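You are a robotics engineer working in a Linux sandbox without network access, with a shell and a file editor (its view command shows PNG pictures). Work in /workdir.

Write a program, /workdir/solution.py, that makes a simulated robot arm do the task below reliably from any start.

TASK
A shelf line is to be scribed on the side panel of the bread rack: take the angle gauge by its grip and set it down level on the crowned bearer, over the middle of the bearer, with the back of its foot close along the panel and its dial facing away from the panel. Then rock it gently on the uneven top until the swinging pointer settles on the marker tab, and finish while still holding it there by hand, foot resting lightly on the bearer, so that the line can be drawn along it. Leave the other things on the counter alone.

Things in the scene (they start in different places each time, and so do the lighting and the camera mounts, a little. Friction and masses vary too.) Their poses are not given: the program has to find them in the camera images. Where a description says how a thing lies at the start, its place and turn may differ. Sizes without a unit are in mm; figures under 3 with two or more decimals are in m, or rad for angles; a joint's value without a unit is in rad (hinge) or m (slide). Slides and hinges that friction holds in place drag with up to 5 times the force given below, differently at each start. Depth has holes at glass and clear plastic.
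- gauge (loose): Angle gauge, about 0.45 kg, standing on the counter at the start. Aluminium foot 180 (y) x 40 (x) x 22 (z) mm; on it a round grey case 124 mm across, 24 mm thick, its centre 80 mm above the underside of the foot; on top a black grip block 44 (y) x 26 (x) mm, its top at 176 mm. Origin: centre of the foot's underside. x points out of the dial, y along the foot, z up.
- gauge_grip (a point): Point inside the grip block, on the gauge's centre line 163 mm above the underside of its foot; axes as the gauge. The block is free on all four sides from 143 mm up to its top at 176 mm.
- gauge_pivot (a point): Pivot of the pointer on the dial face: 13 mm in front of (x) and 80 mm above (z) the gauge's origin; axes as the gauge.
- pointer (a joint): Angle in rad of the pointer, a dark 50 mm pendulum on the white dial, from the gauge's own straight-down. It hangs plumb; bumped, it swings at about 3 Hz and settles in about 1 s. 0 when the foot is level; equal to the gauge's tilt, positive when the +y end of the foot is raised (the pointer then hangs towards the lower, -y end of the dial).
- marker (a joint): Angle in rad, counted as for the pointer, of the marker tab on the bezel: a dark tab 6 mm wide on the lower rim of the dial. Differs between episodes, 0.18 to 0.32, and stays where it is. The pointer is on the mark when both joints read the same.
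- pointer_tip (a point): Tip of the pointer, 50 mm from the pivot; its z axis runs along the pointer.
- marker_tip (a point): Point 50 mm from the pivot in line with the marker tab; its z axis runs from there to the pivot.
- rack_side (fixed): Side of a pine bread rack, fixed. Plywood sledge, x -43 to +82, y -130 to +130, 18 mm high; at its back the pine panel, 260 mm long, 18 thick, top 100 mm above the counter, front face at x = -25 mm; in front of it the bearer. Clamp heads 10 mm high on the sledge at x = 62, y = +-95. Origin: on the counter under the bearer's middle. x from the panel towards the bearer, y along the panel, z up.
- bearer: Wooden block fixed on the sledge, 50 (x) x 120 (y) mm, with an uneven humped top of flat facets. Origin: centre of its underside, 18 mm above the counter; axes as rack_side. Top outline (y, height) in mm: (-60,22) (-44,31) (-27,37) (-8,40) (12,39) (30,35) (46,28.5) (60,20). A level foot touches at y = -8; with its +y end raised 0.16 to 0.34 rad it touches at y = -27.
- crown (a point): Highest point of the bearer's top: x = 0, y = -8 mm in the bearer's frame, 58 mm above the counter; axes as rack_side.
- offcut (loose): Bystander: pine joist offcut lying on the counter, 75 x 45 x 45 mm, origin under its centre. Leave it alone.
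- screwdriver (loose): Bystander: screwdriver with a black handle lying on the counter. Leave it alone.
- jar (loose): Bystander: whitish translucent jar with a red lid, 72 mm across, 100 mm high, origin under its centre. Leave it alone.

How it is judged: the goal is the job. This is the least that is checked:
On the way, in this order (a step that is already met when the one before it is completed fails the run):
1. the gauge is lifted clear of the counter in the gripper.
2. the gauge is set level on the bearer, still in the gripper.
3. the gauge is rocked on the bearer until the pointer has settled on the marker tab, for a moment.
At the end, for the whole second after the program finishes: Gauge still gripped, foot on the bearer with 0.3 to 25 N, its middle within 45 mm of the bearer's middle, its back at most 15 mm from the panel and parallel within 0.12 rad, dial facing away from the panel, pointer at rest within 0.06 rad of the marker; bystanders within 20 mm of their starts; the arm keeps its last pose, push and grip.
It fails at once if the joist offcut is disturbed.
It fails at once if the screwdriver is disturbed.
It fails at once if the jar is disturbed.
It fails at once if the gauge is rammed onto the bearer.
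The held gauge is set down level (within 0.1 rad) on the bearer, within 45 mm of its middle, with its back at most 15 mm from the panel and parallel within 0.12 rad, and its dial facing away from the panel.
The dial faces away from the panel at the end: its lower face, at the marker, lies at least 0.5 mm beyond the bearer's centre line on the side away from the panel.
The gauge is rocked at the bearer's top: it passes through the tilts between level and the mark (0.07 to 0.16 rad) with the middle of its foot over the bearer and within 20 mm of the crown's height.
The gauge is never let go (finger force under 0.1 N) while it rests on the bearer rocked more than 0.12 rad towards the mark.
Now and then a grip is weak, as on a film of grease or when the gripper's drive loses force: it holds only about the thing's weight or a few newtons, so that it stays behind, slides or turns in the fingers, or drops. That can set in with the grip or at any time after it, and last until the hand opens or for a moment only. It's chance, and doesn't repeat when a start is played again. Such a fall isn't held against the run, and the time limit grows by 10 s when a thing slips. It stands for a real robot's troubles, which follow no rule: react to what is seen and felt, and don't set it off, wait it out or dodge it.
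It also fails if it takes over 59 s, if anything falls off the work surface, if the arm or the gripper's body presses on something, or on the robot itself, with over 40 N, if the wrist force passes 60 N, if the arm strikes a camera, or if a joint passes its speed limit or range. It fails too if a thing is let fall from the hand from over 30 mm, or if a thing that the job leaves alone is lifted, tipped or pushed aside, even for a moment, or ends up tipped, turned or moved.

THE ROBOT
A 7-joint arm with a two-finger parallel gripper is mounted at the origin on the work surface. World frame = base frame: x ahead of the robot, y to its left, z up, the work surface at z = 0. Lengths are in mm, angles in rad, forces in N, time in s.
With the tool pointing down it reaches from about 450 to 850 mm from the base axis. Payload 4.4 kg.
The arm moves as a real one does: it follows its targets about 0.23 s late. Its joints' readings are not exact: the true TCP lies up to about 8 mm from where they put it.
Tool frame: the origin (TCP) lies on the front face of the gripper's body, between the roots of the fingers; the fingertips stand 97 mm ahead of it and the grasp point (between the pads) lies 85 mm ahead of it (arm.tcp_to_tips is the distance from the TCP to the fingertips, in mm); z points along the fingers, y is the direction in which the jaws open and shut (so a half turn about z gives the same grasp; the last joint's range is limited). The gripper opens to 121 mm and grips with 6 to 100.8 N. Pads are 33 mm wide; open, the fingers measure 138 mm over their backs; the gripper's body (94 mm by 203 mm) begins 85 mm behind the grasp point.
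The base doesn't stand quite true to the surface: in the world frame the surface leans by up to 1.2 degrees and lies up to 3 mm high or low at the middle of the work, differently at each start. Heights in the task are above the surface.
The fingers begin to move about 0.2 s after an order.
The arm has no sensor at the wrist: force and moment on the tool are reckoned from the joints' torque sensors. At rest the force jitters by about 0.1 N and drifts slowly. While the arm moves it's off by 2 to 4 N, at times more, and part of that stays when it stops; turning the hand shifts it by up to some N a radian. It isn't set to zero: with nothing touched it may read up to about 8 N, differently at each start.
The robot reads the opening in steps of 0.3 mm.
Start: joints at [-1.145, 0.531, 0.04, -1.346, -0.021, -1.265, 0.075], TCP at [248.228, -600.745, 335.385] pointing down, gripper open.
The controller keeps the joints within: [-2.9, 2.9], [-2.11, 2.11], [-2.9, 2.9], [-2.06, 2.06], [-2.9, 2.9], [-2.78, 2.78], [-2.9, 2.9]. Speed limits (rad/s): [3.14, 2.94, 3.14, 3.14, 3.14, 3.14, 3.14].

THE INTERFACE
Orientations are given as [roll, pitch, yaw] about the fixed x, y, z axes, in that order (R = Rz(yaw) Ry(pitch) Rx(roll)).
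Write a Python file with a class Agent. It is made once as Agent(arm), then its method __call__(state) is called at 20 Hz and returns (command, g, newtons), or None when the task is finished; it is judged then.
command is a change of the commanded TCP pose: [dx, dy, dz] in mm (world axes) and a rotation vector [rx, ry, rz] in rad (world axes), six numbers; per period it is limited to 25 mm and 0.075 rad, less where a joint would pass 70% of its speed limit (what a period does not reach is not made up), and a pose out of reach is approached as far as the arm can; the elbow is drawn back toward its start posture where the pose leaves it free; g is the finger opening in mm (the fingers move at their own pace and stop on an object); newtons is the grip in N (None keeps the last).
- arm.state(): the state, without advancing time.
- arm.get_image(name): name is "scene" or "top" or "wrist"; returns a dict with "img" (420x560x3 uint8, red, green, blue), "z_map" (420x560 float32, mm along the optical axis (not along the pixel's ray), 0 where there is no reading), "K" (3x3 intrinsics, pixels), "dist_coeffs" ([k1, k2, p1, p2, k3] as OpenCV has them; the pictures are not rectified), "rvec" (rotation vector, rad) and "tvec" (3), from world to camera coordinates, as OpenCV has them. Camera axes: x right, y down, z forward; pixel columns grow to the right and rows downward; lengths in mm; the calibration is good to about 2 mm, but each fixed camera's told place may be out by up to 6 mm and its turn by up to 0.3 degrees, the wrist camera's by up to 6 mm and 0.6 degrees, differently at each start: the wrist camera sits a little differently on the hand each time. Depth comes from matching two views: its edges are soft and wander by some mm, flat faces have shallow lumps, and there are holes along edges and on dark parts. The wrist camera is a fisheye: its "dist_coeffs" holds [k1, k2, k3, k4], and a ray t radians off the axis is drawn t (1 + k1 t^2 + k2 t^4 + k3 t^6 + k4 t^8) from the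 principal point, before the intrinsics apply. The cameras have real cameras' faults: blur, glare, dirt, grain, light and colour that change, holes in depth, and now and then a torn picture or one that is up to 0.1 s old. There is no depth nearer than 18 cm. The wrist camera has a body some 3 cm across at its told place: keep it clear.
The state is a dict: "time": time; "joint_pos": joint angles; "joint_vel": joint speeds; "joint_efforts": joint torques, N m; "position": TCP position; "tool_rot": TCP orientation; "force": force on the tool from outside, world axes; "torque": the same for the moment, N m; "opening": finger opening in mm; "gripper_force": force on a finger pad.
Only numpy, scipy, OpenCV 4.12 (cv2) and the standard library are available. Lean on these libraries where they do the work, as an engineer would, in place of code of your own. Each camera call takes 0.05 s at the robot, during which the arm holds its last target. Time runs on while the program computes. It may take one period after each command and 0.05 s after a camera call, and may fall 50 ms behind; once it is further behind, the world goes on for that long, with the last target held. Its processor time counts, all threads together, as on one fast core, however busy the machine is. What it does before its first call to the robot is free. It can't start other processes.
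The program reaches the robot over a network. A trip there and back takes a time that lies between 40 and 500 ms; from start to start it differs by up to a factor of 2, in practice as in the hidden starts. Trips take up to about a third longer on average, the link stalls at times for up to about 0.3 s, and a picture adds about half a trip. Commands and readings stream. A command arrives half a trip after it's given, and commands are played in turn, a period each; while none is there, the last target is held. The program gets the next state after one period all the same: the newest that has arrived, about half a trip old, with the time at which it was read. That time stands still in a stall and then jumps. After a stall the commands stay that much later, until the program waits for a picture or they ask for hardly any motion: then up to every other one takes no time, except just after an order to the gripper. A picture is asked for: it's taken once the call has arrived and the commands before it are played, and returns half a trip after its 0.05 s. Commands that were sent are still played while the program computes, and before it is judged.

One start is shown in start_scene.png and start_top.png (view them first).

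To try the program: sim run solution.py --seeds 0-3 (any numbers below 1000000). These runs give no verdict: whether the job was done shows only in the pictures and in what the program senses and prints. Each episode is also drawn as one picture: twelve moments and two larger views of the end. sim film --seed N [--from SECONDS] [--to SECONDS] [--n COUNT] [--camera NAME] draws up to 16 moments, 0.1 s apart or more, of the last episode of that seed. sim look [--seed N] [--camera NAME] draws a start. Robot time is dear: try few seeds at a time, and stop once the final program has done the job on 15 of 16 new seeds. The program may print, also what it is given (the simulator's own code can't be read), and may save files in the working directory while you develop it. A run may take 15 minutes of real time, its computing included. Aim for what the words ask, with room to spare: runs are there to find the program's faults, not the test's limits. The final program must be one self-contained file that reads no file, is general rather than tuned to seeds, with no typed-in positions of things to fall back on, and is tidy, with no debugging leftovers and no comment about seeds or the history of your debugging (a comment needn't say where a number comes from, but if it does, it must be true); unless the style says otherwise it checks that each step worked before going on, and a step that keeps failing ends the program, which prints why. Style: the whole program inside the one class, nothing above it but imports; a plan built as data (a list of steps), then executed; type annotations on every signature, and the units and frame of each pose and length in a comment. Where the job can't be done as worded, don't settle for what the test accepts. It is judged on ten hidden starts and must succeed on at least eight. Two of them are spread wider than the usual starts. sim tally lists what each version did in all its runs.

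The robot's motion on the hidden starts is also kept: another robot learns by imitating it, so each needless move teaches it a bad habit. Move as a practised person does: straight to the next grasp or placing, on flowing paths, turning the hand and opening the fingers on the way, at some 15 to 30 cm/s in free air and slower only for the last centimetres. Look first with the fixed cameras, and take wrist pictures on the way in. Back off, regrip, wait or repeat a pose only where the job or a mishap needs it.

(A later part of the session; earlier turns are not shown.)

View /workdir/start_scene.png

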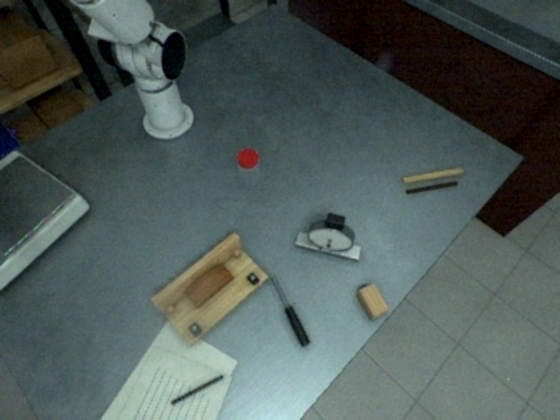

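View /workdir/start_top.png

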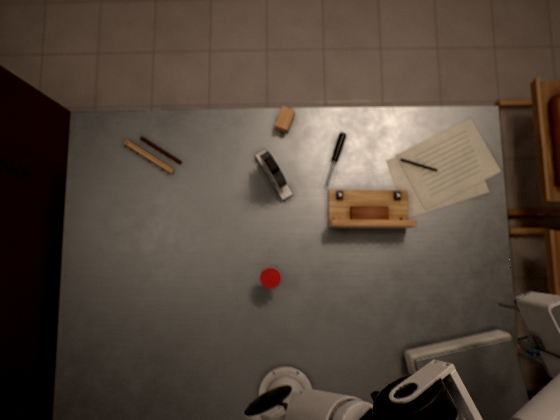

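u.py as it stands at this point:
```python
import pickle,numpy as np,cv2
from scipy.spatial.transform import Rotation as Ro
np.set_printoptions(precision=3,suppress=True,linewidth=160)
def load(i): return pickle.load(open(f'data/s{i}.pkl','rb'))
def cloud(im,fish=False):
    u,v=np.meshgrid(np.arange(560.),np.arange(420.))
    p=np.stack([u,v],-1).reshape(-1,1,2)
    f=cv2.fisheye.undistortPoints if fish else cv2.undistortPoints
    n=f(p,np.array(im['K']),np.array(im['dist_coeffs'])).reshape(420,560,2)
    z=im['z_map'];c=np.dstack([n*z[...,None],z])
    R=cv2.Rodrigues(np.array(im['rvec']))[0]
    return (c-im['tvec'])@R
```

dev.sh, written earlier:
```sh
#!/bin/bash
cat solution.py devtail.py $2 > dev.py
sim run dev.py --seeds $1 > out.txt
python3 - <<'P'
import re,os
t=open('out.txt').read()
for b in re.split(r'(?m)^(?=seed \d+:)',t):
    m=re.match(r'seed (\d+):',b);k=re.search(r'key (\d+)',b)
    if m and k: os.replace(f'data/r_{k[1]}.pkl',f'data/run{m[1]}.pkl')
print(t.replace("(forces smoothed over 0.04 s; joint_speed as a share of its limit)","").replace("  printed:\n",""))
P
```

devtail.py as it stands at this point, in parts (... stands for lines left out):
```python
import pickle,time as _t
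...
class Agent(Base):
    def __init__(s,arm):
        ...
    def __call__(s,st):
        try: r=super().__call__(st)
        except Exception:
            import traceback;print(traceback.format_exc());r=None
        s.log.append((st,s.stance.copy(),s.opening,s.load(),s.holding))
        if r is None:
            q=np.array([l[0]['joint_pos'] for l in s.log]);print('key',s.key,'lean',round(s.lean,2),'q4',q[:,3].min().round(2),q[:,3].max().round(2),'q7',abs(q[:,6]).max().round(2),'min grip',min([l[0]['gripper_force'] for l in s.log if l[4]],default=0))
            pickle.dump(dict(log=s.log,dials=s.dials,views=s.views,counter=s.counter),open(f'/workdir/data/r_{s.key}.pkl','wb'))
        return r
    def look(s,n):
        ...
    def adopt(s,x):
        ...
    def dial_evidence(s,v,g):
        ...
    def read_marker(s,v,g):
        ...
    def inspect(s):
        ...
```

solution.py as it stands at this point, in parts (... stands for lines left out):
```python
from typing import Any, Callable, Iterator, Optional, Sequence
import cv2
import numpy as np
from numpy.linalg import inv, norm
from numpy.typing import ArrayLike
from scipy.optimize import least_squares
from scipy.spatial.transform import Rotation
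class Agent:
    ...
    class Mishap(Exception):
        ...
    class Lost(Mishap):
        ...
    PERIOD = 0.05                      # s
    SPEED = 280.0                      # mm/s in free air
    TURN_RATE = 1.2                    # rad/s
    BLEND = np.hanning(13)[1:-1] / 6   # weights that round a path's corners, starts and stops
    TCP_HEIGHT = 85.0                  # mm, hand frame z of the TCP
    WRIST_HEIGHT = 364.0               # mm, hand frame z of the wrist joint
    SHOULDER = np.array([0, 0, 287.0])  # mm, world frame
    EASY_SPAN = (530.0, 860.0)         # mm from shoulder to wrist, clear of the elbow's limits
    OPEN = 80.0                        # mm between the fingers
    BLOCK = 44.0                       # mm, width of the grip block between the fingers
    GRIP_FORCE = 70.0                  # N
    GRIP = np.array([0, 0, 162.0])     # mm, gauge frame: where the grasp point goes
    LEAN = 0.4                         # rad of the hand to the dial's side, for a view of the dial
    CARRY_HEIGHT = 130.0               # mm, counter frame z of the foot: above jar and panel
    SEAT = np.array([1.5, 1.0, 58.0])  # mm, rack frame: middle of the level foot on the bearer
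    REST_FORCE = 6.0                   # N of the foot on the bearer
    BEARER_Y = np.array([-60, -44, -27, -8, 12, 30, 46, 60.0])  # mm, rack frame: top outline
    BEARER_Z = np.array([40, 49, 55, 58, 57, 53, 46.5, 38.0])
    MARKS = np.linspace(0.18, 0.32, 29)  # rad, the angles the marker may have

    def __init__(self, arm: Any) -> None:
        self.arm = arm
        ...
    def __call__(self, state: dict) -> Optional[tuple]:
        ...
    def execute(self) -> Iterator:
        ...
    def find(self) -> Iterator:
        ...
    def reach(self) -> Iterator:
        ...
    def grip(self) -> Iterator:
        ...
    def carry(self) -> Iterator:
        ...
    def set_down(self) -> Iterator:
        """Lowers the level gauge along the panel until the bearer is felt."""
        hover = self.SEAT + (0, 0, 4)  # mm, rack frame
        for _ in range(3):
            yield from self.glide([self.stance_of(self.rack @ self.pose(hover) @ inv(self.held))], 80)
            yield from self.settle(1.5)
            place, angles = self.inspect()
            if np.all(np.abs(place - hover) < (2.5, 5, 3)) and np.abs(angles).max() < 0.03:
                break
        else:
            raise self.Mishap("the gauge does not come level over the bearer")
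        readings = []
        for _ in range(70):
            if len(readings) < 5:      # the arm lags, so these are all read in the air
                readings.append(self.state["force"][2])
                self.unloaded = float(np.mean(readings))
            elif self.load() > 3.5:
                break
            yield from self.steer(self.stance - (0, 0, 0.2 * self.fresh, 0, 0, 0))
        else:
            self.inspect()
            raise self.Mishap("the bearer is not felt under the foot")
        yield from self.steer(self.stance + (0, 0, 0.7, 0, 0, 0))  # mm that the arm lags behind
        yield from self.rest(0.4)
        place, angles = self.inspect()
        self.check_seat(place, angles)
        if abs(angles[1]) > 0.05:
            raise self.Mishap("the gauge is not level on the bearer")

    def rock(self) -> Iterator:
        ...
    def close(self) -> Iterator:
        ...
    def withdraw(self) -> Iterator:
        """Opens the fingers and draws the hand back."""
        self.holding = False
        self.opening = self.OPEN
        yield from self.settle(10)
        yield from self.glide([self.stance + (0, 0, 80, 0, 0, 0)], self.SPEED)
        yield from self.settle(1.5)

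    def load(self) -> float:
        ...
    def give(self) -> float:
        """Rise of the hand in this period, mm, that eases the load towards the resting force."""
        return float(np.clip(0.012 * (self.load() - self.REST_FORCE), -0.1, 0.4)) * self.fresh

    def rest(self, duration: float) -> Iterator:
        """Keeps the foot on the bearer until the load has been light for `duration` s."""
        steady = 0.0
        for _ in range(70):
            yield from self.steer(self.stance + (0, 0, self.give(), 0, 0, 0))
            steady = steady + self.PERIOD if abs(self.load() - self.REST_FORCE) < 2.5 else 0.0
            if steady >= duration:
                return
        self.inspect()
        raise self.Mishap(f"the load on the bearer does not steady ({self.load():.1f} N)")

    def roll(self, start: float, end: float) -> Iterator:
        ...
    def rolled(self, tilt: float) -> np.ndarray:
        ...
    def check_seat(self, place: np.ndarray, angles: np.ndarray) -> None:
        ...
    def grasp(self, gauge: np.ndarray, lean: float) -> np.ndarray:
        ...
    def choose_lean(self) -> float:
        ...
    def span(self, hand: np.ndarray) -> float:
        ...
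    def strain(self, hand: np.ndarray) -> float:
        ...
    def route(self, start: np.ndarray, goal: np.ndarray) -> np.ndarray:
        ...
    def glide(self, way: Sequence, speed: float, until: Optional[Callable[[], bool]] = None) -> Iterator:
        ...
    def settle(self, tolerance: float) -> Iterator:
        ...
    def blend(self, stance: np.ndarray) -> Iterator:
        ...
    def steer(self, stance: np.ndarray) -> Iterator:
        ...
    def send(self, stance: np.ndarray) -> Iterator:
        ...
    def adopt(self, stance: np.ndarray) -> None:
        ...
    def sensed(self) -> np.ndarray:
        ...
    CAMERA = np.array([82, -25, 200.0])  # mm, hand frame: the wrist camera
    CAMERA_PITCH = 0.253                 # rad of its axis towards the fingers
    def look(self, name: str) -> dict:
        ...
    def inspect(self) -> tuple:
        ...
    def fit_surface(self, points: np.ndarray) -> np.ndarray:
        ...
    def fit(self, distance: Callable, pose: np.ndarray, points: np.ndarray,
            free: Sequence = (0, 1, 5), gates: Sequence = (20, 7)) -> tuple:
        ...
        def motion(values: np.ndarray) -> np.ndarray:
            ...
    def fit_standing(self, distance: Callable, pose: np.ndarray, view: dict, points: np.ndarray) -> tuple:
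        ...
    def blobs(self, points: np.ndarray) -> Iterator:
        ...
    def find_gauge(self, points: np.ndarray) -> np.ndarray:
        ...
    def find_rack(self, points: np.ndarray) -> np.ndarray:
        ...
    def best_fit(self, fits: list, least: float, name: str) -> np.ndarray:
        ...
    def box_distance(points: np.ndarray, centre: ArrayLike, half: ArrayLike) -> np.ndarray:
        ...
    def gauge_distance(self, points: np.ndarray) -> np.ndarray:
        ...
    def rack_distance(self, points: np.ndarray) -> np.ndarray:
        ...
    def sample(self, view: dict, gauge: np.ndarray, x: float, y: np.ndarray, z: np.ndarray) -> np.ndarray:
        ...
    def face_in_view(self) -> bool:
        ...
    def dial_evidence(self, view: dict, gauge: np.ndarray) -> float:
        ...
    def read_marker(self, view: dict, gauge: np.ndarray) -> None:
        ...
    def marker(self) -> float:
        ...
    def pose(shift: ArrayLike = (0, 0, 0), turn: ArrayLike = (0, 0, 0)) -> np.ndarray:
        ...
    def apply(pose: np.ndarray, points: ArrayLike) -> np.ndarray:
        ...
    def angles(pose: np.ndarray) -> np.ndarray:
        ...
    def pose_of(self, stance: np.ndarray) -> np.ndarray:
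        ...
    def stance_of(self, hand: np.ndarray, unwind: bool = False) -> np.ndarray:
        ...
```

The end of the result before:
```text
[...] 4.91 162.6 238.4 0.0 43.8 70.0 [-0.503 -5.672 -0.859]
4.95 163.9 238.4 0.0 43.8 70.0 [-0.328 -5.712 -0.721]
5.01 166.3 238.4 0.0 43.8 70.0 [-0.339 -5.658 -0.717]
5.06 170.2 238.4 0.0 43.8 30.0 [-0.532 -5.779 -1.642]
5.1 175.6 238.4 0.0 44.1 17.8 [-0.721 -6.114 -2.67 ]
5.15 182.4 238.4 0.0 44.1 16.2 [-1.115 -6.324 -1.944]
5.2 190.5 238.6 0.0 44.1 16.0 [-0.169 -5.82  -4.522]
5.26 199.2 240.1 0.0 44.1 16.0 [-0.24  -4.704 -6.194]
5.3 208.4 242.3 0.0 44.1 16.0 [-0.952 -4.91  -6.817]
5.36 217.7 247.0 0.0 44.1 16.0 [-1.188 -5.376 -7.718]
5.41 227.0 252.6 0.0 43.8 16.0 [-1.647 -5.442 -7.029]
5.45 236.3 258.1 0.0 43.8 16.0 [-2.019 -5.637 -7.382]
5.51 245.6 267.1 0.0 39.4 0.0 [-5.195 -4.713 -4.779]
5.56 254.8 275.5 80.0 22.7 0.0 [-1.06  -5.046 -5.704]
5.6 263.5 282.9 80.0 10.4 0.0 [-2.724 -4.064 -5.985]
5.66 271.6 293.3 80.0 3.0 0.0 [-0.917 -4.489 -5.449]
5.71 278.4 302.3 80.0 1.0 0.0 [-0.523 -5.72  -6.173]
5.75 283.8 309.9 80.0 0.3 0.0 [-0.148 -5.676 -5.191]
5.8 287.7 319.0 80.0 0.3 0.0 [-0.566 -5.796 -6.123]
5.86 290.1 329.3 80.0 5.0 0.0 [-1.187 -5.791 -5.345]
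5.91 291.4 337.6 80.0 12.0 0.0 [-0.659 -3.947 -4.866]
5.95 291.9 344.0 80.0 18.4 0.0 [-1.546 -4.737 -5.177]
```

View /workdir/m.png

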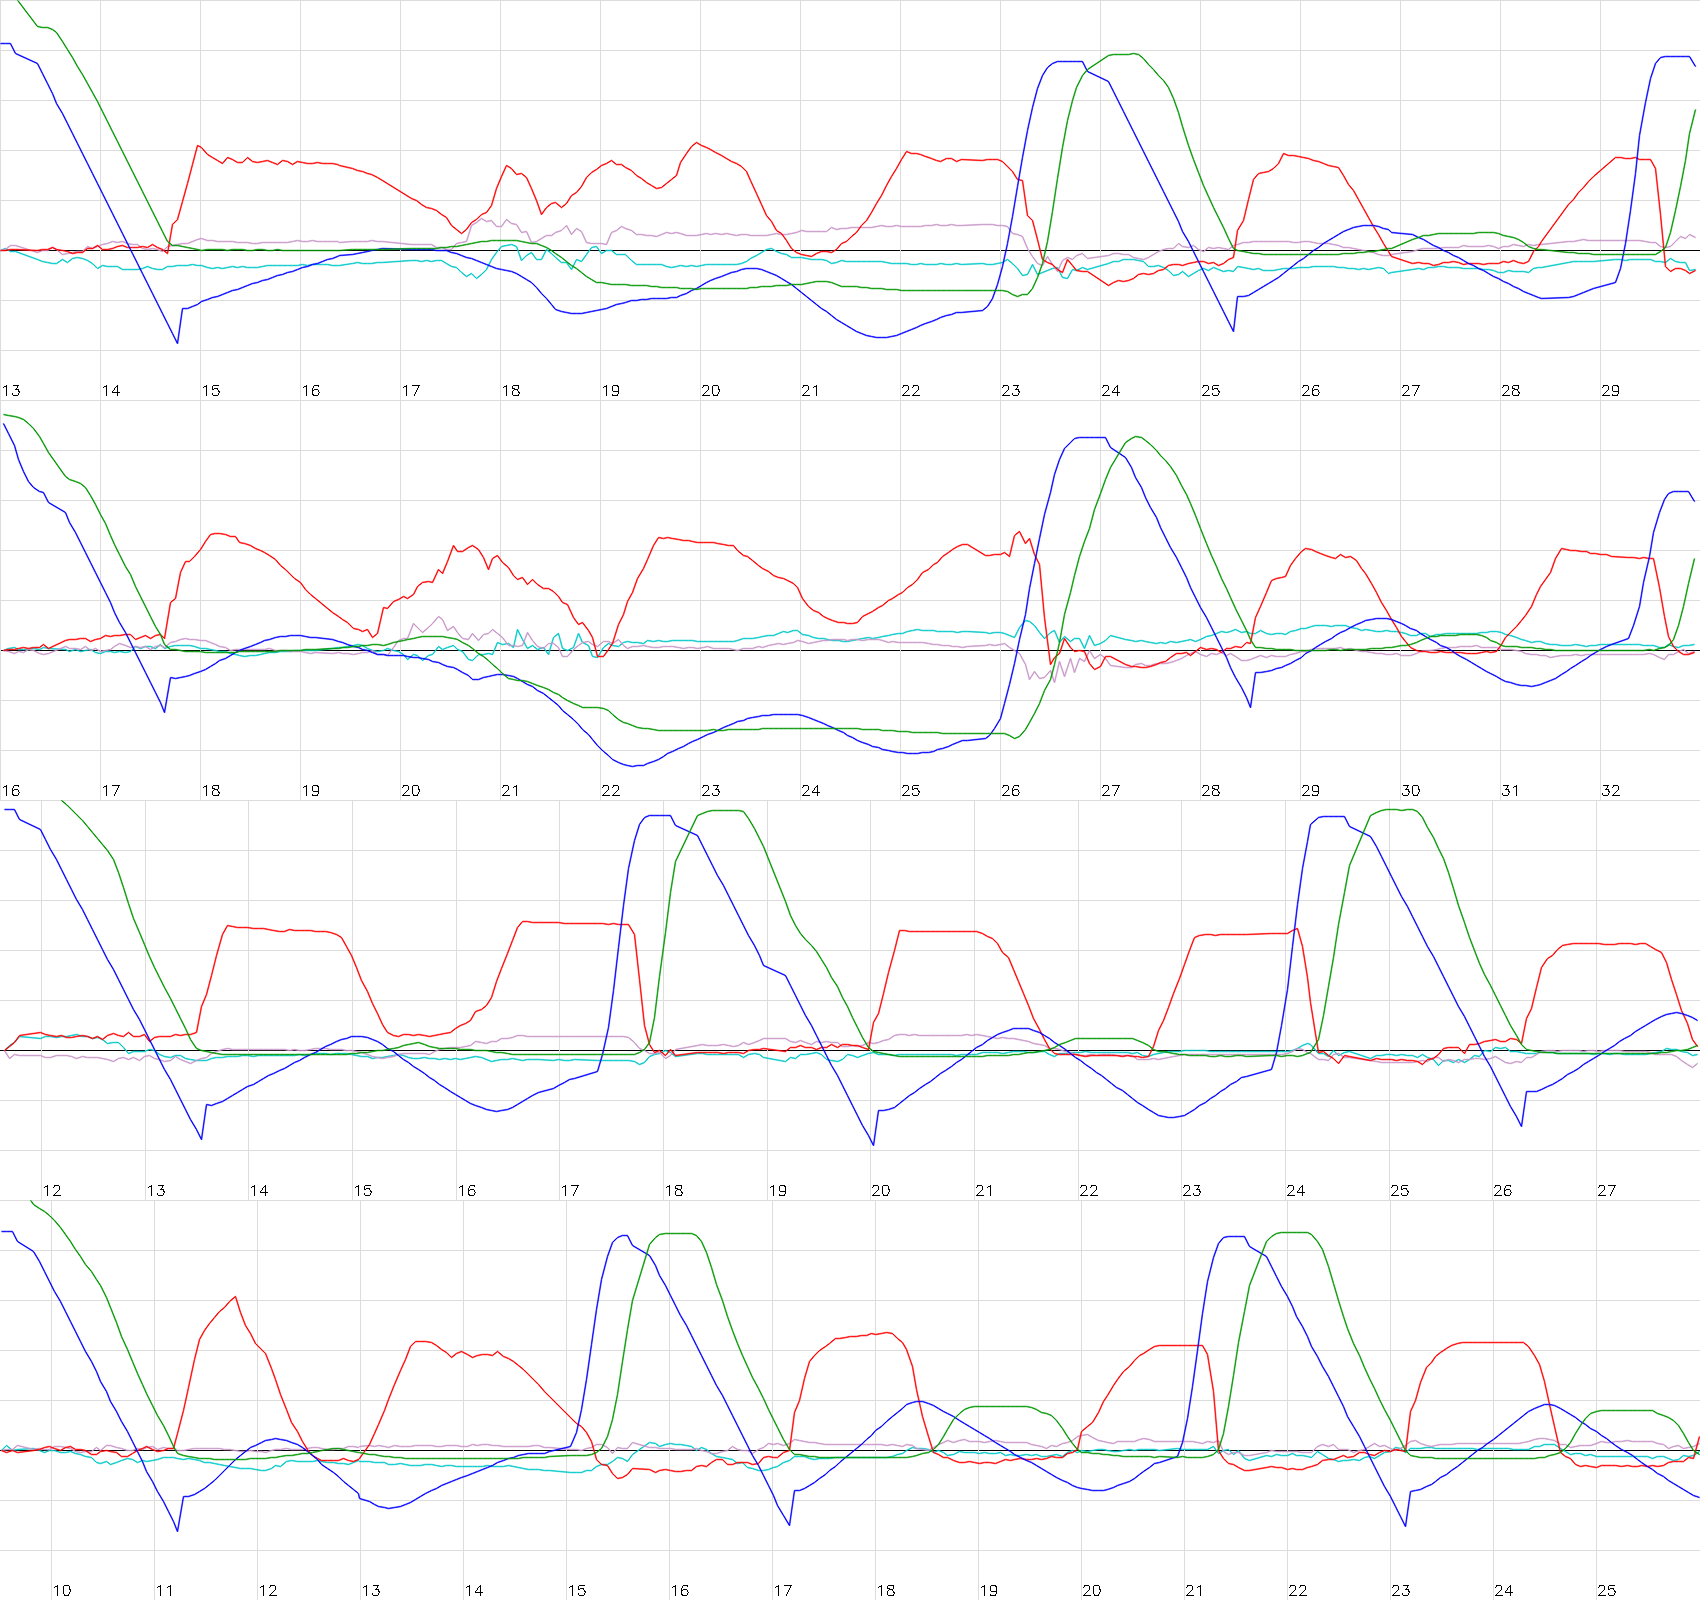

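```bash
cd /workdir; python3 - <<'E'
t=open('solution.py').read()
t=t.replace("REST_FORCE = 6.0                   # N of","LIGHT_LOAD = (5.5, 8.5)            # N of")
t=t.replace("""        return float(np.clip(0.012 * (self.load() - self.REST_FORCE), -0.1, 0.4)) * self.fresh""","""        excess = self.load() - np.clip(self.load(), *self.LIGHT_LOAD)  # a band, since the joints stick
        return min(0.012 * excess, 0.4) * self.fresh""")
t=t.replace("abs(self.load() - self.REST_FORCE) < 2.5","3.5 < self.load() < 11.5")
t=t.replace("self.load() > 3.5:","self.load() > 3:").replace("0.2 * self.fresh","0.15 * self.fresh").replace("self.SEAT + (0, 0, 4)","self.SEAT + (0, 0, 3)").replace("self.settle(1.5)","self.settle(2.5)")
open('solution.py','w').write(t)
t=open('devtail.py').read()
t=t.replace("        if r is None:\n","""        w=s.holding and st['gripper_force']<55
        if w!=getattr(s,'w',False): print('  WEAK' if w else '  weak over',round(st['time'],2),round(st['gripper_force'],1),st['opening'],s.stance[:3].round())
        s.w=w
        if r is None:
""")
open('devtail.py','w').write(t)
E
./dev.sh 4-11
```

```text
seed 4: ran (17.01 s, 0.12 s of it while the program computed)
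  peaks : {'wrist_N': 6.63, 'joint_speed': 0.14}
      ev scene 0.0 1.0 [621. -98.] -0.51
      ev top 0.0 0.38 [621. -97.] -0.52
      ev wrist 3.2 1.0 [ 620. -102.] -0.52
      insp 8.4 [19.8  4.4 97.1] [-0.007  0.    -0.001] grip [ 0.5 -0.7 -0.9] [ 0.003  0.001 -0.243] load -5.2 mk 0.195
      insp 9.7 [ 2.6  2.3 62.6] [-0.002 -0.001 -0.001] grip [ 0.6 -0.6 -0.8] [ 0.002  0.    -0.243] load -4.9 mk 0.195
      insp 12.1 [ 2.   2.4 57.2] [ 0.003 -0.    -0.003] grip [ 0.3 -0.4 -0.9] [ 0.007 -0.    -0.244] load 6.8 mk 0.195
      insp 15.5 [ 2.7  0.7 59.7] [-0.001  0.194 -0.001] grip [ 0.5 -0.6 -0.8] [ 0.005  0.001 -0.244] load 8.6 mk 0.2
    Holding at 0.194 rad, marker 0.200 rad, 7.7 mm from the panel, 8.6 N on the bearer.
    key 328942 lean 0.25 q4 -1.51 -0.92 q7 0.52 min grip 69.99850630760193
seed 5: ran (18.21 s, 0.12 s of it while the program computed)
  peaks : {'wrist_N': 7.31, 'joint_speed': 0.43}
      ev scene 0.0 -0.7 [514. -72.] -1.06
      ev top 0.0 -0.0 [515. -69.] -1.06
      ev wrist 1.5 0.55 [514. -74.] 2.06
      ev wrist 3.8 1.0 [509. -69.] 2.06
      insp 9.3 [20.5  4.8 97.7] [-0.     0.01  -0.009] grip [-0.1 -2.6 -0.6] [-0.002  0.007 -0.253] load -2.7 mk 0.265
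      insp 10.5 [ 2.2  1.7 62.4] [ 0.003 -0.003 -0.002] grip [-0.1 -2.2 -0.5] [-0.002  0.004 -0.253] load -3.8 mk 0.265
      insp 12.8 [ 1.8  1.2 57.8] [ 0.002 -0.     0.001] grip [-0.1 -2.5 -0.4] [ 0.     0.006 -0.251] load 9.2 mk 0.265
      insp 16.8 [ 2.8 -1.8 61.4] [-0.001  0.26  -0.003] grip [-0.2 -2.2 -0.7] [-0.004  0.004 -0.254] load 9.1 mk 0.26
    Holding at 0.260 rad, marker 0.260 rad, 7.8 mm from the panel, 9.1 N on the bearer.
    key 376784 lean 0.25 q4 -2.03 -1.35 q7 1.83 min grip 69.9142062664032
seed 6: ran (18.56 s, 0.14 s of it while the program computed)
  peaks : {'wrist_N': 10.51, 'joint_speed': 0.19}
      ev scene 0.0 -1.0 [606. 106.] -1.15
      ev top 0.0 -0.0 [609. 106.] -1.15
      ev wrist 3.9 1.0 [605. 102.] 2.0
      insp 9.0 [27.4  6.7 90.8] [ 0.007  0.008 -0.01 ] grip [ 0.2 -2.2 -0.9] [ 0.005  0.013 -0.398] load -0.7 mk 0.26
      insp 10.2 [ 2.7  0.7 62.3] [ 0.002  0.001 -0.   ] grip [ 0.3 -2.4 -0.8] [ 0.007  0.014 -0.397] load 0.4 mk 0.255
      insp 12.6 [ 2.   0.6 57.1] [-0.001 -0.001 -0.001] grip [ 0.3 -2.2 -0.9] [ 0.004  0.014 -0.397] load 9.9 mk 0.255
      insp 17.0 [ 1.8 -0.6 61.1] [-0.004  0.252  0.002] grip [ 0.2 -2.2 -0.8] [ 0.004  0.011 -0.397] load 8.1 mk 0.25
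    Holding at 0.252 rad, marker 0.250 rad, 6.8 mm from the panel, 8.1 N on the bearer.
    key 347995 lean 0.4 q4 -1.79 -1.18 q7 1.33 min grip 69.80372071266174
seed 7: ran (17.07 s, 0.13 s of it while the program computed)
  peaks : {'wrist_N': 7.95, 'joint_speed': 0.4}
      ev scene 0.0 -0.65 [553. -56.] -1.87
      ev top 0.0 0.0 [554. -59.] -1.88
      ev wrist 1.6 1.0 [543. -55.] 1.27
      ev wrist 3.4 1.0 [548. -63.] 1.27
      insp 8.2 [22.  7. 96.] [ 0.002  0.01  -0.002] grip [ 0.4  1.  -0.9] [ 0.004  0.006 -0.388] load -3.7 mk 0.21
      insp 9.5 [ 2.   2.6 62.7] [ 0.     0.001 -0.   ] grip [ 0.6  0.6 -0.8] [ 0.005  0.007 -0.386] load -2.3 mk 0.21
      insp 12.2 [ 1.9  2.  57.6] [-0.001 -0.001 -0.   ] grip [ 0.6  1.1 -0.8] [ 0.005  0.005 -0.385] load 8.2 mk 0.21
      insp 15.6 [ 2.3  1.4 60.8] [-0.001  0.208  0.   ] grip [ 0.3  1.  -0.9] [ 0.006  0.004 -0.387] load 4.6 mk 0.21
    Holding at 0.208 rad, marker 0.210 rad, 7.3 mm from the panel, 4.6 N on the bearer.
    key 404427 lean 0.4 q4 -1.75 -1.05 q7 0.94 min grip 69.88412976264954
seed 8: ran (20.11 s, 0.09 s of it while the program computed)
  peaks : {'wrist_N': 9.18, 'joint_speed': 0.18}
      ev scene 0.0 0.0 [571. 152.] -2.58
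      ev top 0.0 -0.42 [561. 151.] -2.57
      ev wrist 2.4 1.0 [555. 154.] 0.6
      ev wrist 4.4 1.0 [559. 150.] 0.59
      insp 9.1 [25.7 -2.1 93.8] [-0.068  0.001 -0.   ] grip [ 0.3  1.2 -0.5] [-0.     0.    -0.388] load -1.7 mk 0.295
      insp 10.4 [10.6  1.4 62.2] [ 0.072 -0.002 -0.004] grip [ 0.1  1.3 -0.7] [-0.003 -0.001 -0.39 ] load -1.7 mk 0.295
      insp 11.4 [ 2.7  0.1 61.7] [ 0.008 -0.003 -0.001] grip [ 0.2  1.2 -0.7] [-0.002 -0.002 -0.389] load -3.8 mk 0.295
      insp 14.6 [ 2.1  1.  57.8] [ 0.    -0.002 -0.002] grip [ 0.1  1.4 -0.7] [-0.002 -0.003 -0.39 ] load 5.4 mk 0.29
      insp 18.5 [ 1.6 -1.6 62.4] [0.    0.287 0.   ] grip [ 0.3  1.2 -0.7] [-0.003 -0.004 -0.389] load 6.1 mk 0.29
    Holding at 0.287 rad, marker 0.290 rad, 6.6 mm from the panel, 6.1 N on the bearer.
    key 332145 lean 0.4 q4 -1.73 -1.16 q7 0.48 min grip 69.96506810188293
seed 9: ran (17.9 s, 0.09 s of it while the program computed)
  peaks : {'wrist_N': 7.02, 'joint_speed': 0.42}
      ev scene 0.0 -1.0 [ 610. -209.] -0.93
      ev top 0.0 -1.0 [ 615. -207.] -0.94
      ev wrist 3.8 1.0 [ 607. -211.] 2.22
      insp 9.2 [25.2 10.  97.1] [-0.016  0.009 -0.013] grip [-0.7 -3.  -0.3] [ 0.001  0.006 -0.41 ] load -6.8 mk 0.215
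      insp 10.6 [ 2.4  0.2 61.7] [-0.002 -0.002  0.001] grip [-0.5 -2.8 -0.2] [-0.001  0.005 -0.408] load -7.9 mk 0.215
      insp 12.7 [ 2.   0.2 57.8] [-0.002 -0.002 -0.   ] grip [-0.7 -2.7 -0.2] [-0.001  0.005 -0.41 ] load 10.8 mk 0.215
      insp 16.4 [ 2.1 -1.  60.4] [-0.001  0.215  0.002] grip [-0.5 -3.2 -0.2] [-0.001  0.006 -0.41 ] load 10.1 mk 0.21
    Holding at 0.215 rad, marker 0.210 rad, 7.1 mm from the panel, 10.1 N on the bearer.
    key 403072 lean 0.4 q4 -1.91 -1.16 q7 2.06 min grip 69.84424352645874
seed 10: ran (27.56 s, 0.19 s of it while the program computed)
  peaks : {'wrist_N': 8.81, 'joint_speed': 0.4}
      ev scene 0.0 -0.11 [511. 115.] -2.25
      ev top 0.0 -0.28 [506. 111.] -2.28
      ev wrist 2.1 1.0 [499. 113.] 0.89
      ev wrist 4.0 -0.84 [514. 124.] 0.9
      ev wrist 7.3 -1.0 [511. 104.] -2.24
      ev wrist 10.7 -1.0 [514. 124.] 0.89
    10.7 s, step 'reach': no dial seen on either face of the gauge
      adopt 11.9 [ 0.264 -0.07  -2.179 -0.    -0.001 -0.001]
      ev scene 11.9 -0.13 [511. 115.] -2.24
      ev top 11.9 -0.27 [506. 111.] -2.25
      ev wrist 12.3 1.0 [500. 104.] 0.89
      ev wrist 13.3 1.0 [500. 104.] 0.9
      insp 18.2 [28.   9.1 92.5] [-0.005  0.001  0.004] grip [ 1.4  3.6 -2.9] [ 0.001  0.003 -0.391] load -1.7 mk 0.21
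      insp 19.8 [ 1.7  1.1 63.8] [-0.001  0.004  0.003] grip [ 1.5  3.5 -2.7] [ 0.004  0.006 -0.388] load -0.9 mk 0.21
      insp 23.0 [ 1.7  1.2 57.1] [-0.     0.006  0.002] grip [ 1.5  3.2 -2.6] [ 0.004  0.008 -0.389] load 9.4 mk 0.21
      insp 26.1 [ 1.8  1.4 60. ] [0.    0.208 0.004] grip [ 1.5  3.2 -2.6] [ 0.004  0.006 -0.388] load 8.5 mk 0.21
    Holding at 0.208 rad, marker 0.210 rad, 6.8 mm from the panel, 8.5 N on the bearer.
    key 376848 lean 0.4 q4 -1.8 -0.93 q7 2.18 min grip 69.98979806900024
seed 11: ran (17.51 s, 0.1 s of it while the program computed)
  peaks : {'wrist_N': 11.88, 'joint_speed': 0.49}
      ev scene 0.0 -1.0 [ 430. -289.] -0.27
      ev top 0.0 0.0 [ 425. -282.] -0.27
      ev wrist 2.9 1.0 [ 431. -281.] 2.86
      insp 9.1 [24.7 -1.  96.8] [-0.017  0.003 -0.01 ] grip [-0.3 -3.1 -0.6] [-0.    -0.009 -0.105] load -5.4 mk 0.23
      insp 10.4 [ 1.9  1.8 62. ] [ 0.003  0.001 -0.   ] grip [-0.3 -3.  -0.5] [ 0.001 -0.008 -0.104] load -6.7 mk 0.235
      insp 12.5 [ 1.6  1.6 57.5] [ 0.004 -0.003 -0.   ] grip [-0.3 -2.8 -0.6] [ 0.    -0.012 -0.103] load 7.0 mk 0.23
      insp 16.0 [ 2.   1.2 60.9] [ 0.005  0.231 -0.   ] grip [-0.3 -3.  -0.5] [ 0.001 -0.011 -0.103] load 11.0 mk 0.23
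    Holding at 0.231 rad, marker 0.230 rad, 7.0 mm from the panel, 11.0 N on the bearer.
    key 413193 lean 0.1 q4 -1.87 -1.32 q7 2.78 min grip 69.99090313911438
seed 4 drawn, picture: /workdir/pics/film_28_4.png
seed 5 drawn, picture: /workdir/pics/film_28_5.png
seed 6 drawn, picture: /workdir/pics/film_28_6.png
seed 7 drawn, picture: /workdir/pics/film_28_7.png
seed 8 drawn, picture: /workdir/pics/film_28_8.png
seed 9 drawn, picture: /workdir/pics/film_28_9.png
seed 10 drawn, picture: /workdir/pics/film_28_10.png
seed 11 drawn, picture: /workdir/pics/film_28_11.png
8 run
```

```bash
cd /workdir; cat > t6.py <<'E'
from u import *
from solution import Agent
a=Agent(None);r=[]
for k,ts in ((8,(9.1,10.4)),(10,(4.0,))):
  d=pickle.load(open(f'data/run{k}.pkl','rb'))
  for v in d['views']:
    if round(v['t'],1) in ts:
        P=v['points'];im=np.zeros((600,600,3),'uint8');c=v['hand'][:2,3]
        for x,y,z in P: cv2.circle(im,(int(300-(y-c[1])*1.7),int(300-(x-c[0])*1.7)),1,[int(u) for u in cv2.applyColorMap(np.uint8([[min(z*1.2,255)]]),cv2.COLORMAP_TURBO)[0,0]],-1)
        r.append(np.vstack([im,cv2.resize(v['img'][100:300,170:370,::-1],(600,600))]))
cv2.imwrite('m.png',np.hstack(r))
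rows=[]
for k in range(12):
  d=pickle.load(open(f'data/run{k}.pkl','rb'));r=[]
  for v,g in d['dials'][:6]:
    y,z=np.meshgrid(np.arange(-40,30,.25),np.arange(62,10,-.33))
    I=a.sample(v,g,15,y,z);I=np.clip(I/np.percentile(I,80)*210,0,255).astype('uint8');I=cv2.cvtColor(I,8)
    a.mark_votes*=0;a.read_marker(v,g);cv2.putText(I,f'{k}: {a.marker():.3f}',(0,15),0,.5,(0,0,255));cv2.circle(I,(int((40-56*np.sin(a.marker()))*4),int((62-80+56*np.cos(a.marker()))*3)),2,(0,255,0));r.append(I)
  rows.append(np.hstack(r))
cv2.imwrite('m2.png',np.vstack(rows))
E
python3 t6.py
```

View /workdir/m.png

View /workdir/m2.png

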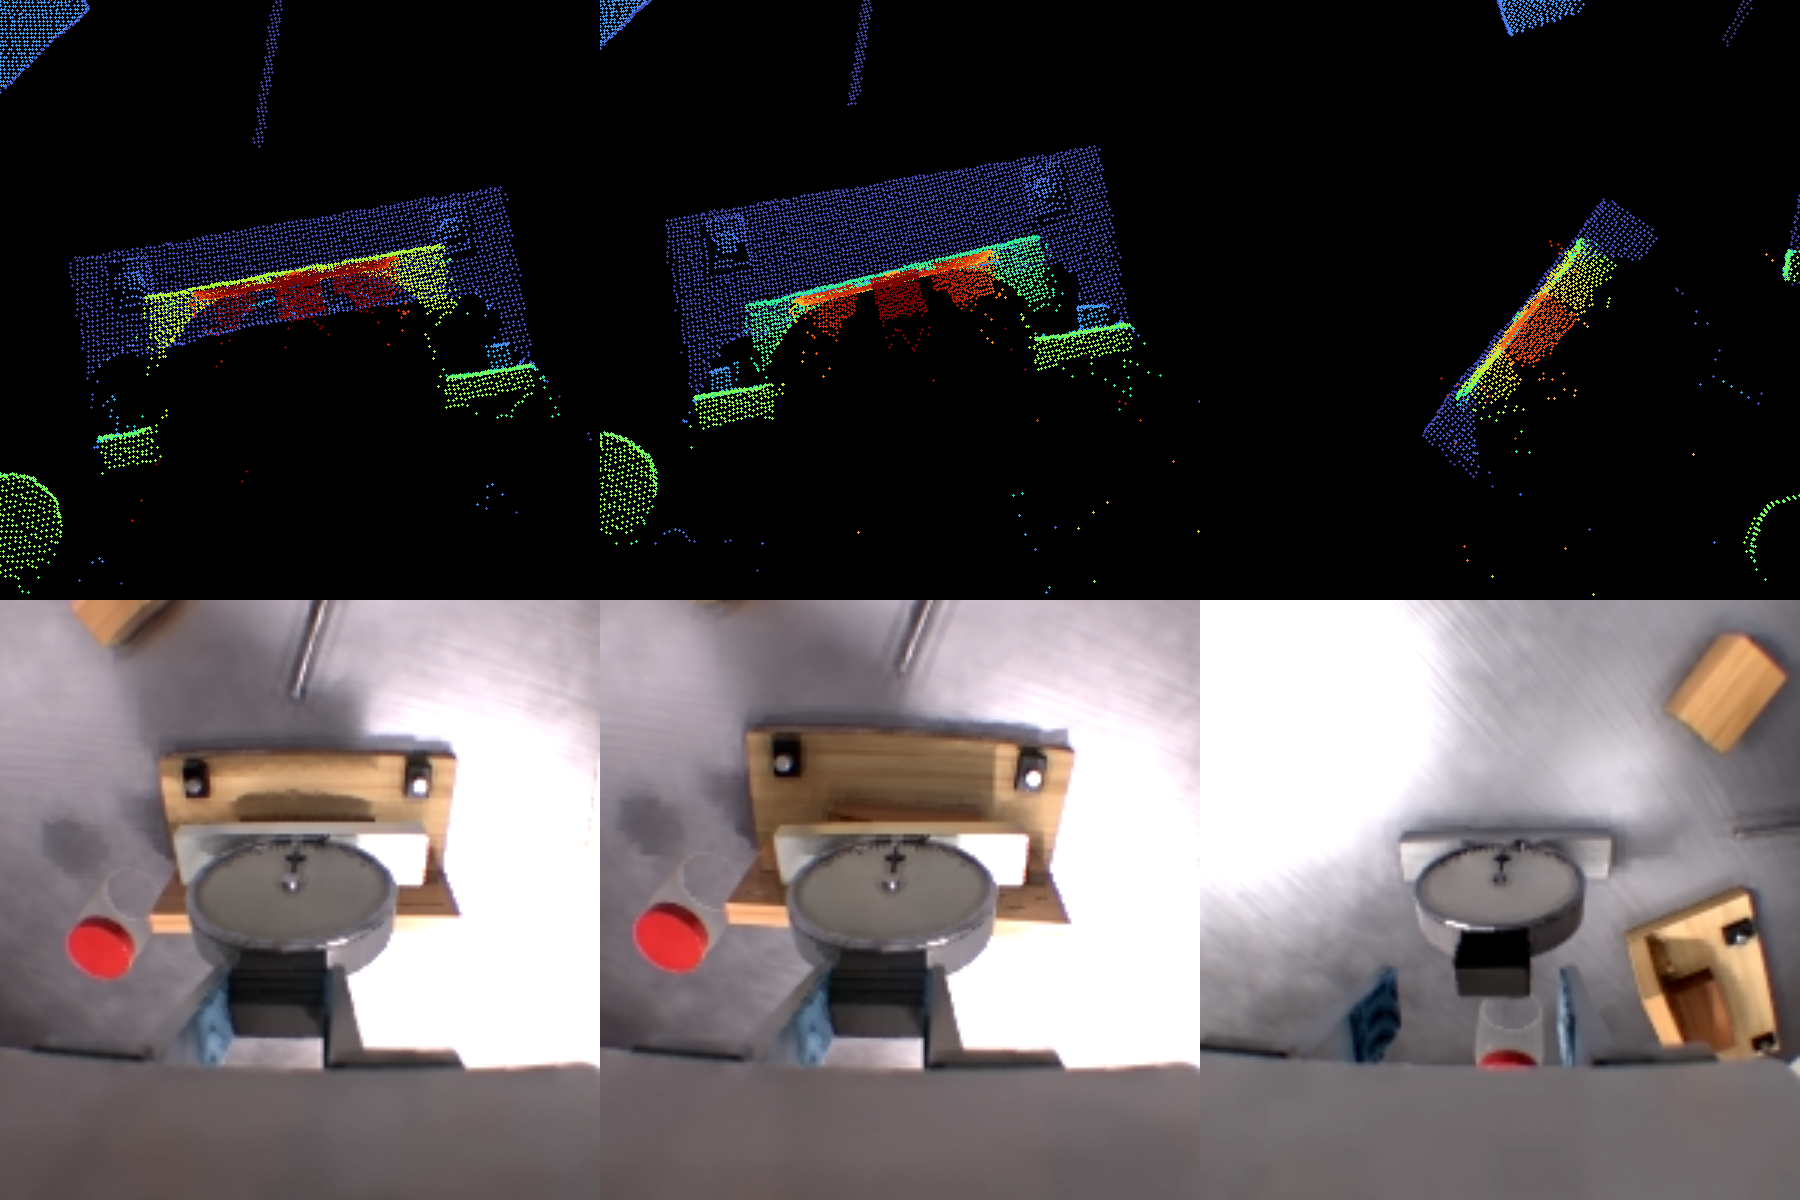

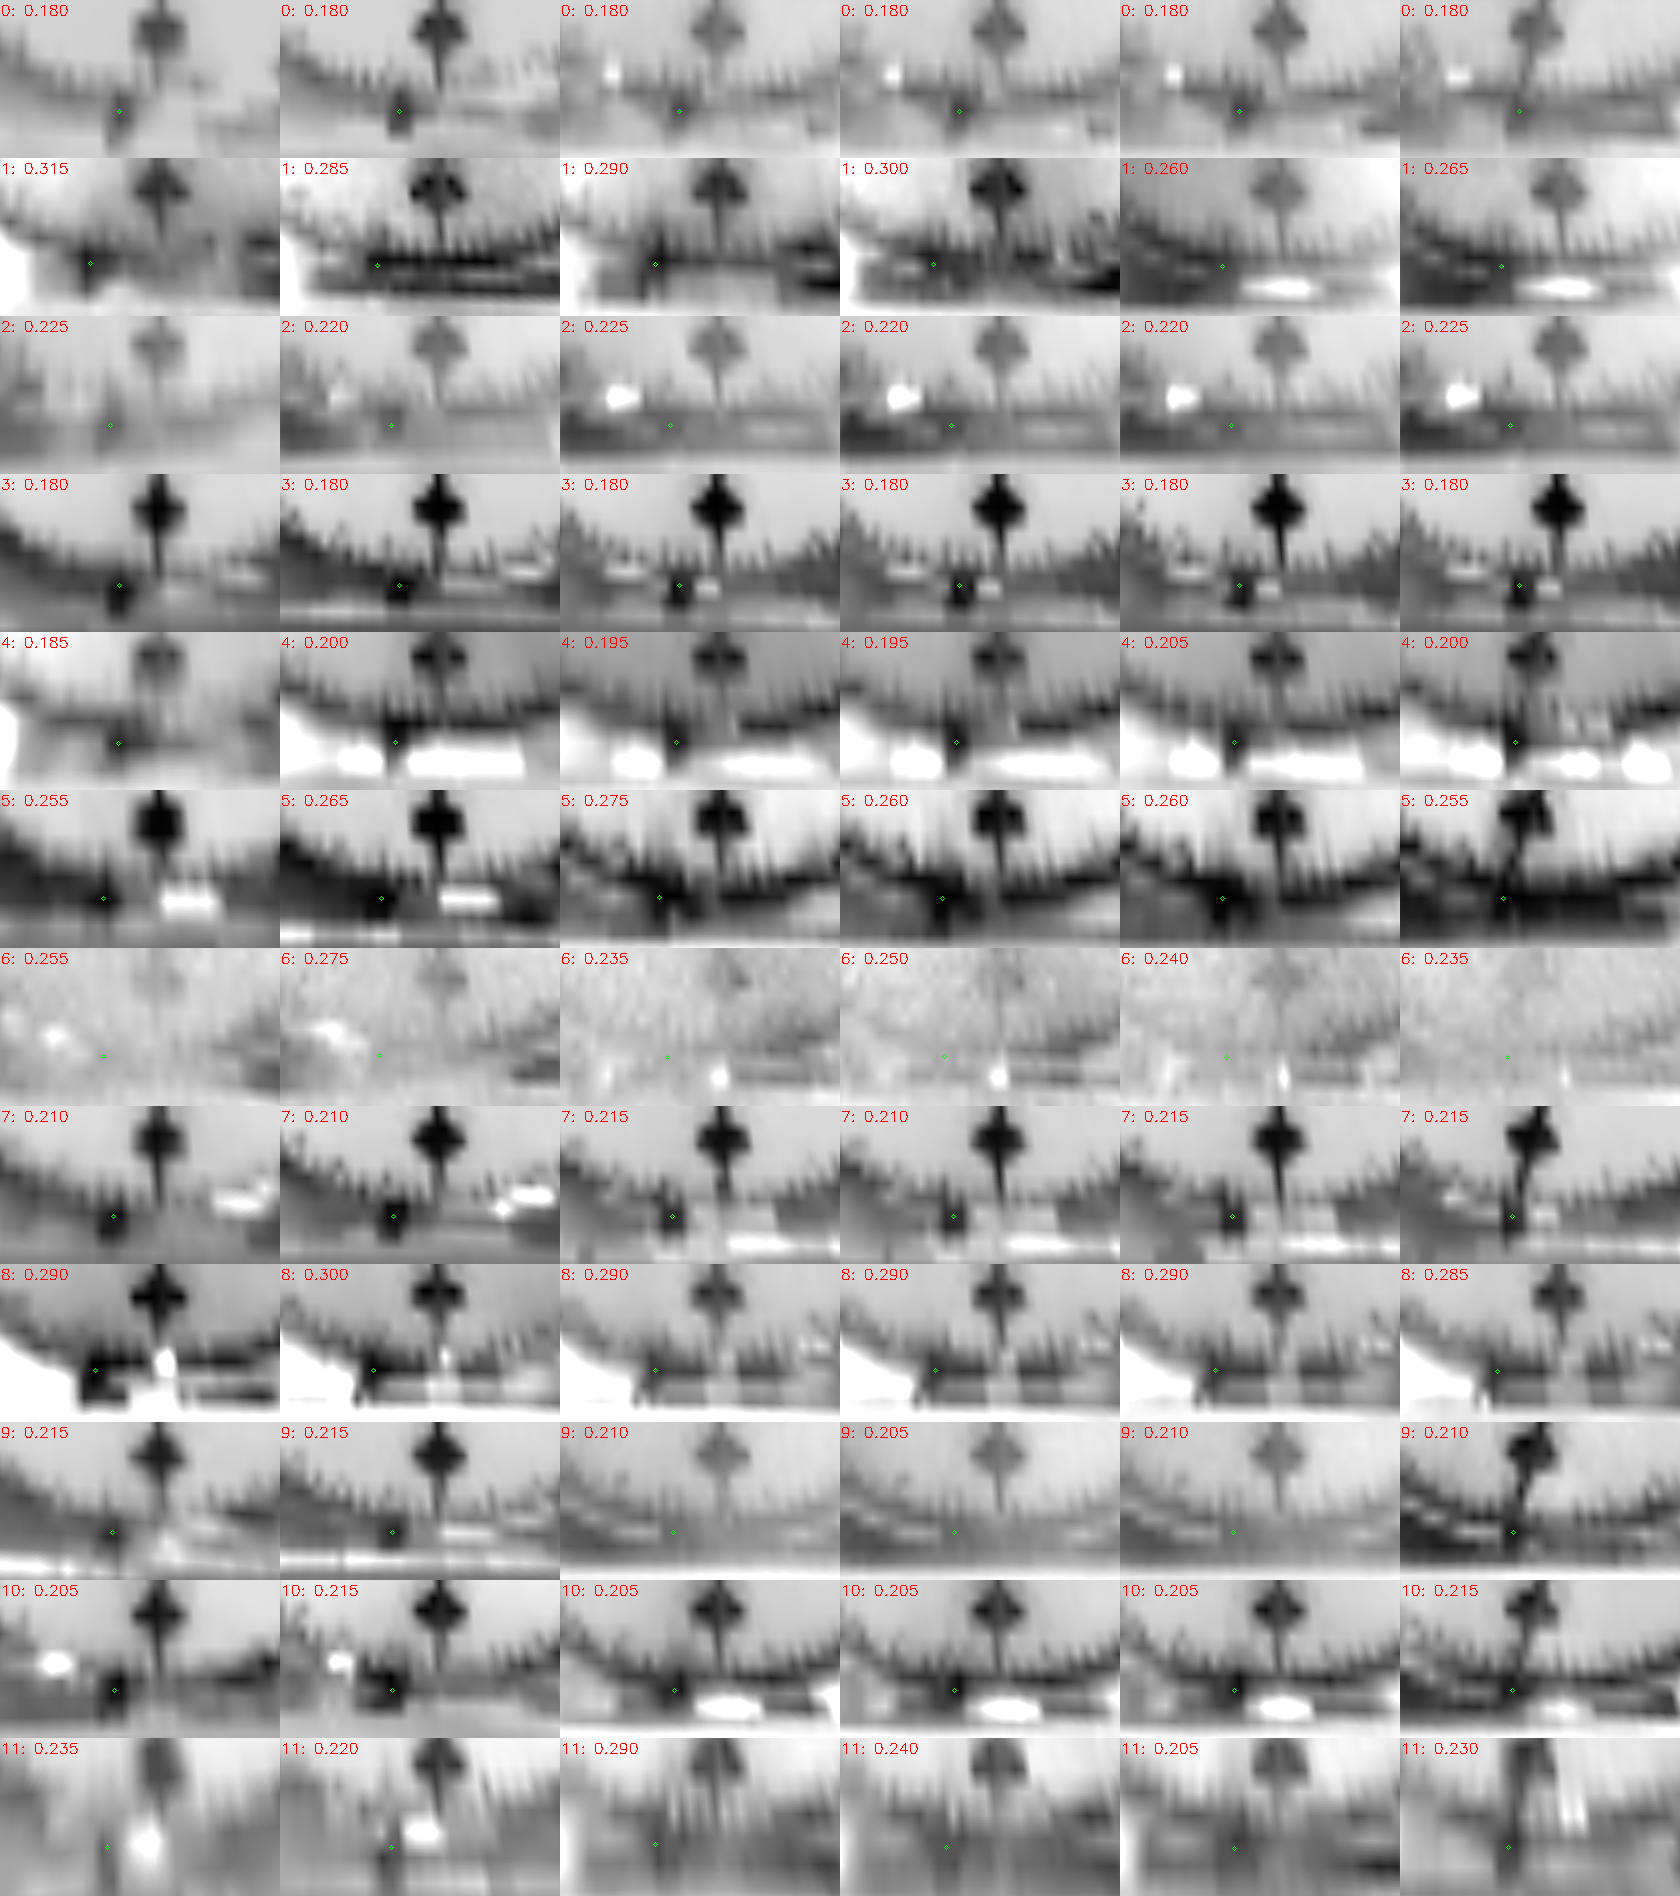

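```bash
cd /workdir; cat > t7.py <<'E'
from u import *
from solution import Agent
from numpy.linalg import inv,norm
a=Agent(None);R=[]
for k in range(12):
  d=pickle.load(open(f'data/run{k}.pkl','rb'));v0,G=d['dials'][0]
  for v in d['views']:
    if v['t']>v0['t']:break
    g=max((a.fit(a.gauge_distance,G@a.pose((dx,0,0)),v['points'],(0,1,2,5)) for dx in(-10,0,10)),key=lambda f:f[1])[0]
    s=a.apply(inv(g),v['pose'][:3,3])-(0,0,60);side=np.sign(s[0])
    P=a.sample(v,g,14*side,*np.meshgrid(np.arange(-24.,25),np.arange(42.,62)));ac=P.mean(0)
    fl=min(ac[:10].mean(),ac[-10:].mean());c=np.convolve(ac[18:-18],np.ones(5)/5,'valid').min()
    R.append((side,v['name'],round((abs(s[0])-14)/norm(s),2),k,round(fl),round(float((fl-c)/(fl+15)),3),round(float((np.r_[ac[6:12],ac[-12:-6]].mean()-c)/(fl+15)),3)))
for r in sorted(R):print(*r)
for k in range(12):
  d=pickle.load(open(f'data/run{k}.pkl','rb'));a.mark_votes*=0
  for v,g in d['dials'][:5]: a.read_marker(v,g)
  print(k,a.mark_votes[::2].round(2))
d=pickle.load(open(f'data/run6.pkl','rb'));cv2.imwrite('m.png',np.hstack([d['dials'][i][0]['img'][...,::-1] for i in(0,3)]))
E
python3 t7.py
```

View /workdir/m.png

```text
-1.0 scene 0.08 3 84 0.069 0.058
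-1.0 scene 0.09 10 232 -0.018 0.013
-1.0 scene 0.09 10 245 -0.002 0.016
-1.0 scene 0.13 0 94 -0.043 0.344
-1.0 scene 0.2 7 55 0.001 0.007
-1.0 scene 0.29 9 48 0.013 0.025
-1.0 scene 0.43 5 24 0.049 0.007
-1.0 scene 0.45 11 25 -0.021 -0.007
-1.0 scene 0.51 6 39 -0.02 -0.008
-1.0 top 0.0 7 41 0.154 0.088
-1.0 top 0.03 6 75 -0.081 0.018
-1.0 top 0.12 1 138 0.034 0.028
-1.0 top 0.12 10 64 0.016 0.043
-1.0 top 0.13 10 83 -0.011 0.018
-1.0 top 0.14 4 82 -0.067 0.031
-1.0 top 0.15 8 32 -0.041 -0.001
-1.0 wrist 0.32 10 81 -0.022 -0.003
-1.0 wrist 0.43 8 112 -0.032 -0.017
-1.0 wrist 0.52 5 26 0.056 0.044
-1.0 wrist 0.6 10 87 -0.002 0.003
-1.0 wrist 0.74 7 26 -0.039 0.017
1.0 scene 0.02 8 57 -0.05 0.108
1.0 scene 0.24 1 51 0.378 0.429
1.0 scene 0.4 4 57 0.368 0.433
1.0 scene 0.51 2 82 0.4 0.4
1.0 top 0.03 2 34 -0.624 -0.464
1.0 top 0.03 11 219 -0.103 -0.014
1.0 top 0.05 5 136 0.123 0.251
1.0 top 0.12 3 130 0.371 0.418
1.0 top 0.16 0 101 0.164 0.255
1.0 top 0.19 9 137 0.251 0.326
1.0 wrist 0.26 11 177 0.543 0.57
1.0 wrist 0.34 4 102 0.412 0.478
1.0 wrist 0.34 5 126 0.732 0.743
1.0 wrist 0.38 2 134 0.298 0.33
1.0 wrist 0.39 0 254 0.477 0.475
1.0 wrist 0.39 10 127 0.557 0.577
1.0 wrist 0.44 3 191 0.725 0.726
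1.0 wrist 0.44 7 160 0.678 0.681
1.0 wrist 0.45 6 124 0.138 0.15
1.0 wrist 0.45 8 61 0.595 0.613
1.0 wrist 0.45 9 187 0.619 0.621
1.0 wrist 0.46 1 53 0.45 0.475
1.0 wrist 0.46 10 124 0.593 0.613
1.0 wrist 0.46 10 130 0.644 0.659
1.0 wrist 0.47 10 127 0.589 0.579
0 [ 1.9   1.76  1.52  1.22  0.88  0.51  0.14 -0.2  -0.5  -0.72 -0.84 -0.88 -0.84 -0.75 -0.64]
1 [-0.5  -0.42 -0.28 -0.09  0.13  0.37  0.61  0.86  1.09  1.3   1.45  1.53  1.53  1.44  1.29]
2 [ 0.44  0.61  0.75  0.86  0.9   0.88  0.81  0.7   0.58  0.46  0.33  0.21  0.11  0.03 -0.  ]
3 [ 4.25  3.81  3.2   2.48  1.72  0.95  0.18 -0.55 -1.15 -1.51 -1.64 -1.58 -1.4  -1.17 -0.91]
4 [ 3.24  3.52  3.57  3.38  3.    2.46  1.81  1.08  0.32 -0.39 -1.01 -1.5  -1.84 -2.   -2.03]
5 [0.07 0.43 0.84 1.28 1.69 2.06 2.35 2.56 2.67 2.64 2.47 2.17 1.75 1.29 0.82]
6 [0.08 0.09 0.11 0.13 0.17 0.2  0.23 0.24 0.24 0.22 0.2  0.18 0.15 0.11 0.07]
7 [ 2.77  3.38  3.82  4.01  3.9   3.5   2.9   2.2   1.46  0.73  0.02 -0.62 -1.16 -1.53 -1.71]
8 [-0.73 -0.72 -0.59 -0.32  0.06  0.53  1.08  1.66  2.21  2.68  3.02  3.17  3.13  2.91  2.52]
9 [ 0.99  1.17  1.31  1.37  1.36  1.25  1.07  0.82  0.55  0.29  0.04 -0.19 -0.4  -0.56 -0.66]
10 [ 2.7   3.06  3.28  3.33  3.18  2.85  2.37  1.83  1.28  0.75  0.25 -0.18 -0.51 -0.72 -0.81]
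11 [0.54 0.71 0.87 1.   1.1  1.13 1.11 1.04 0.93 0.8  0.66 0.51 0.36 0.21 0.07]
```

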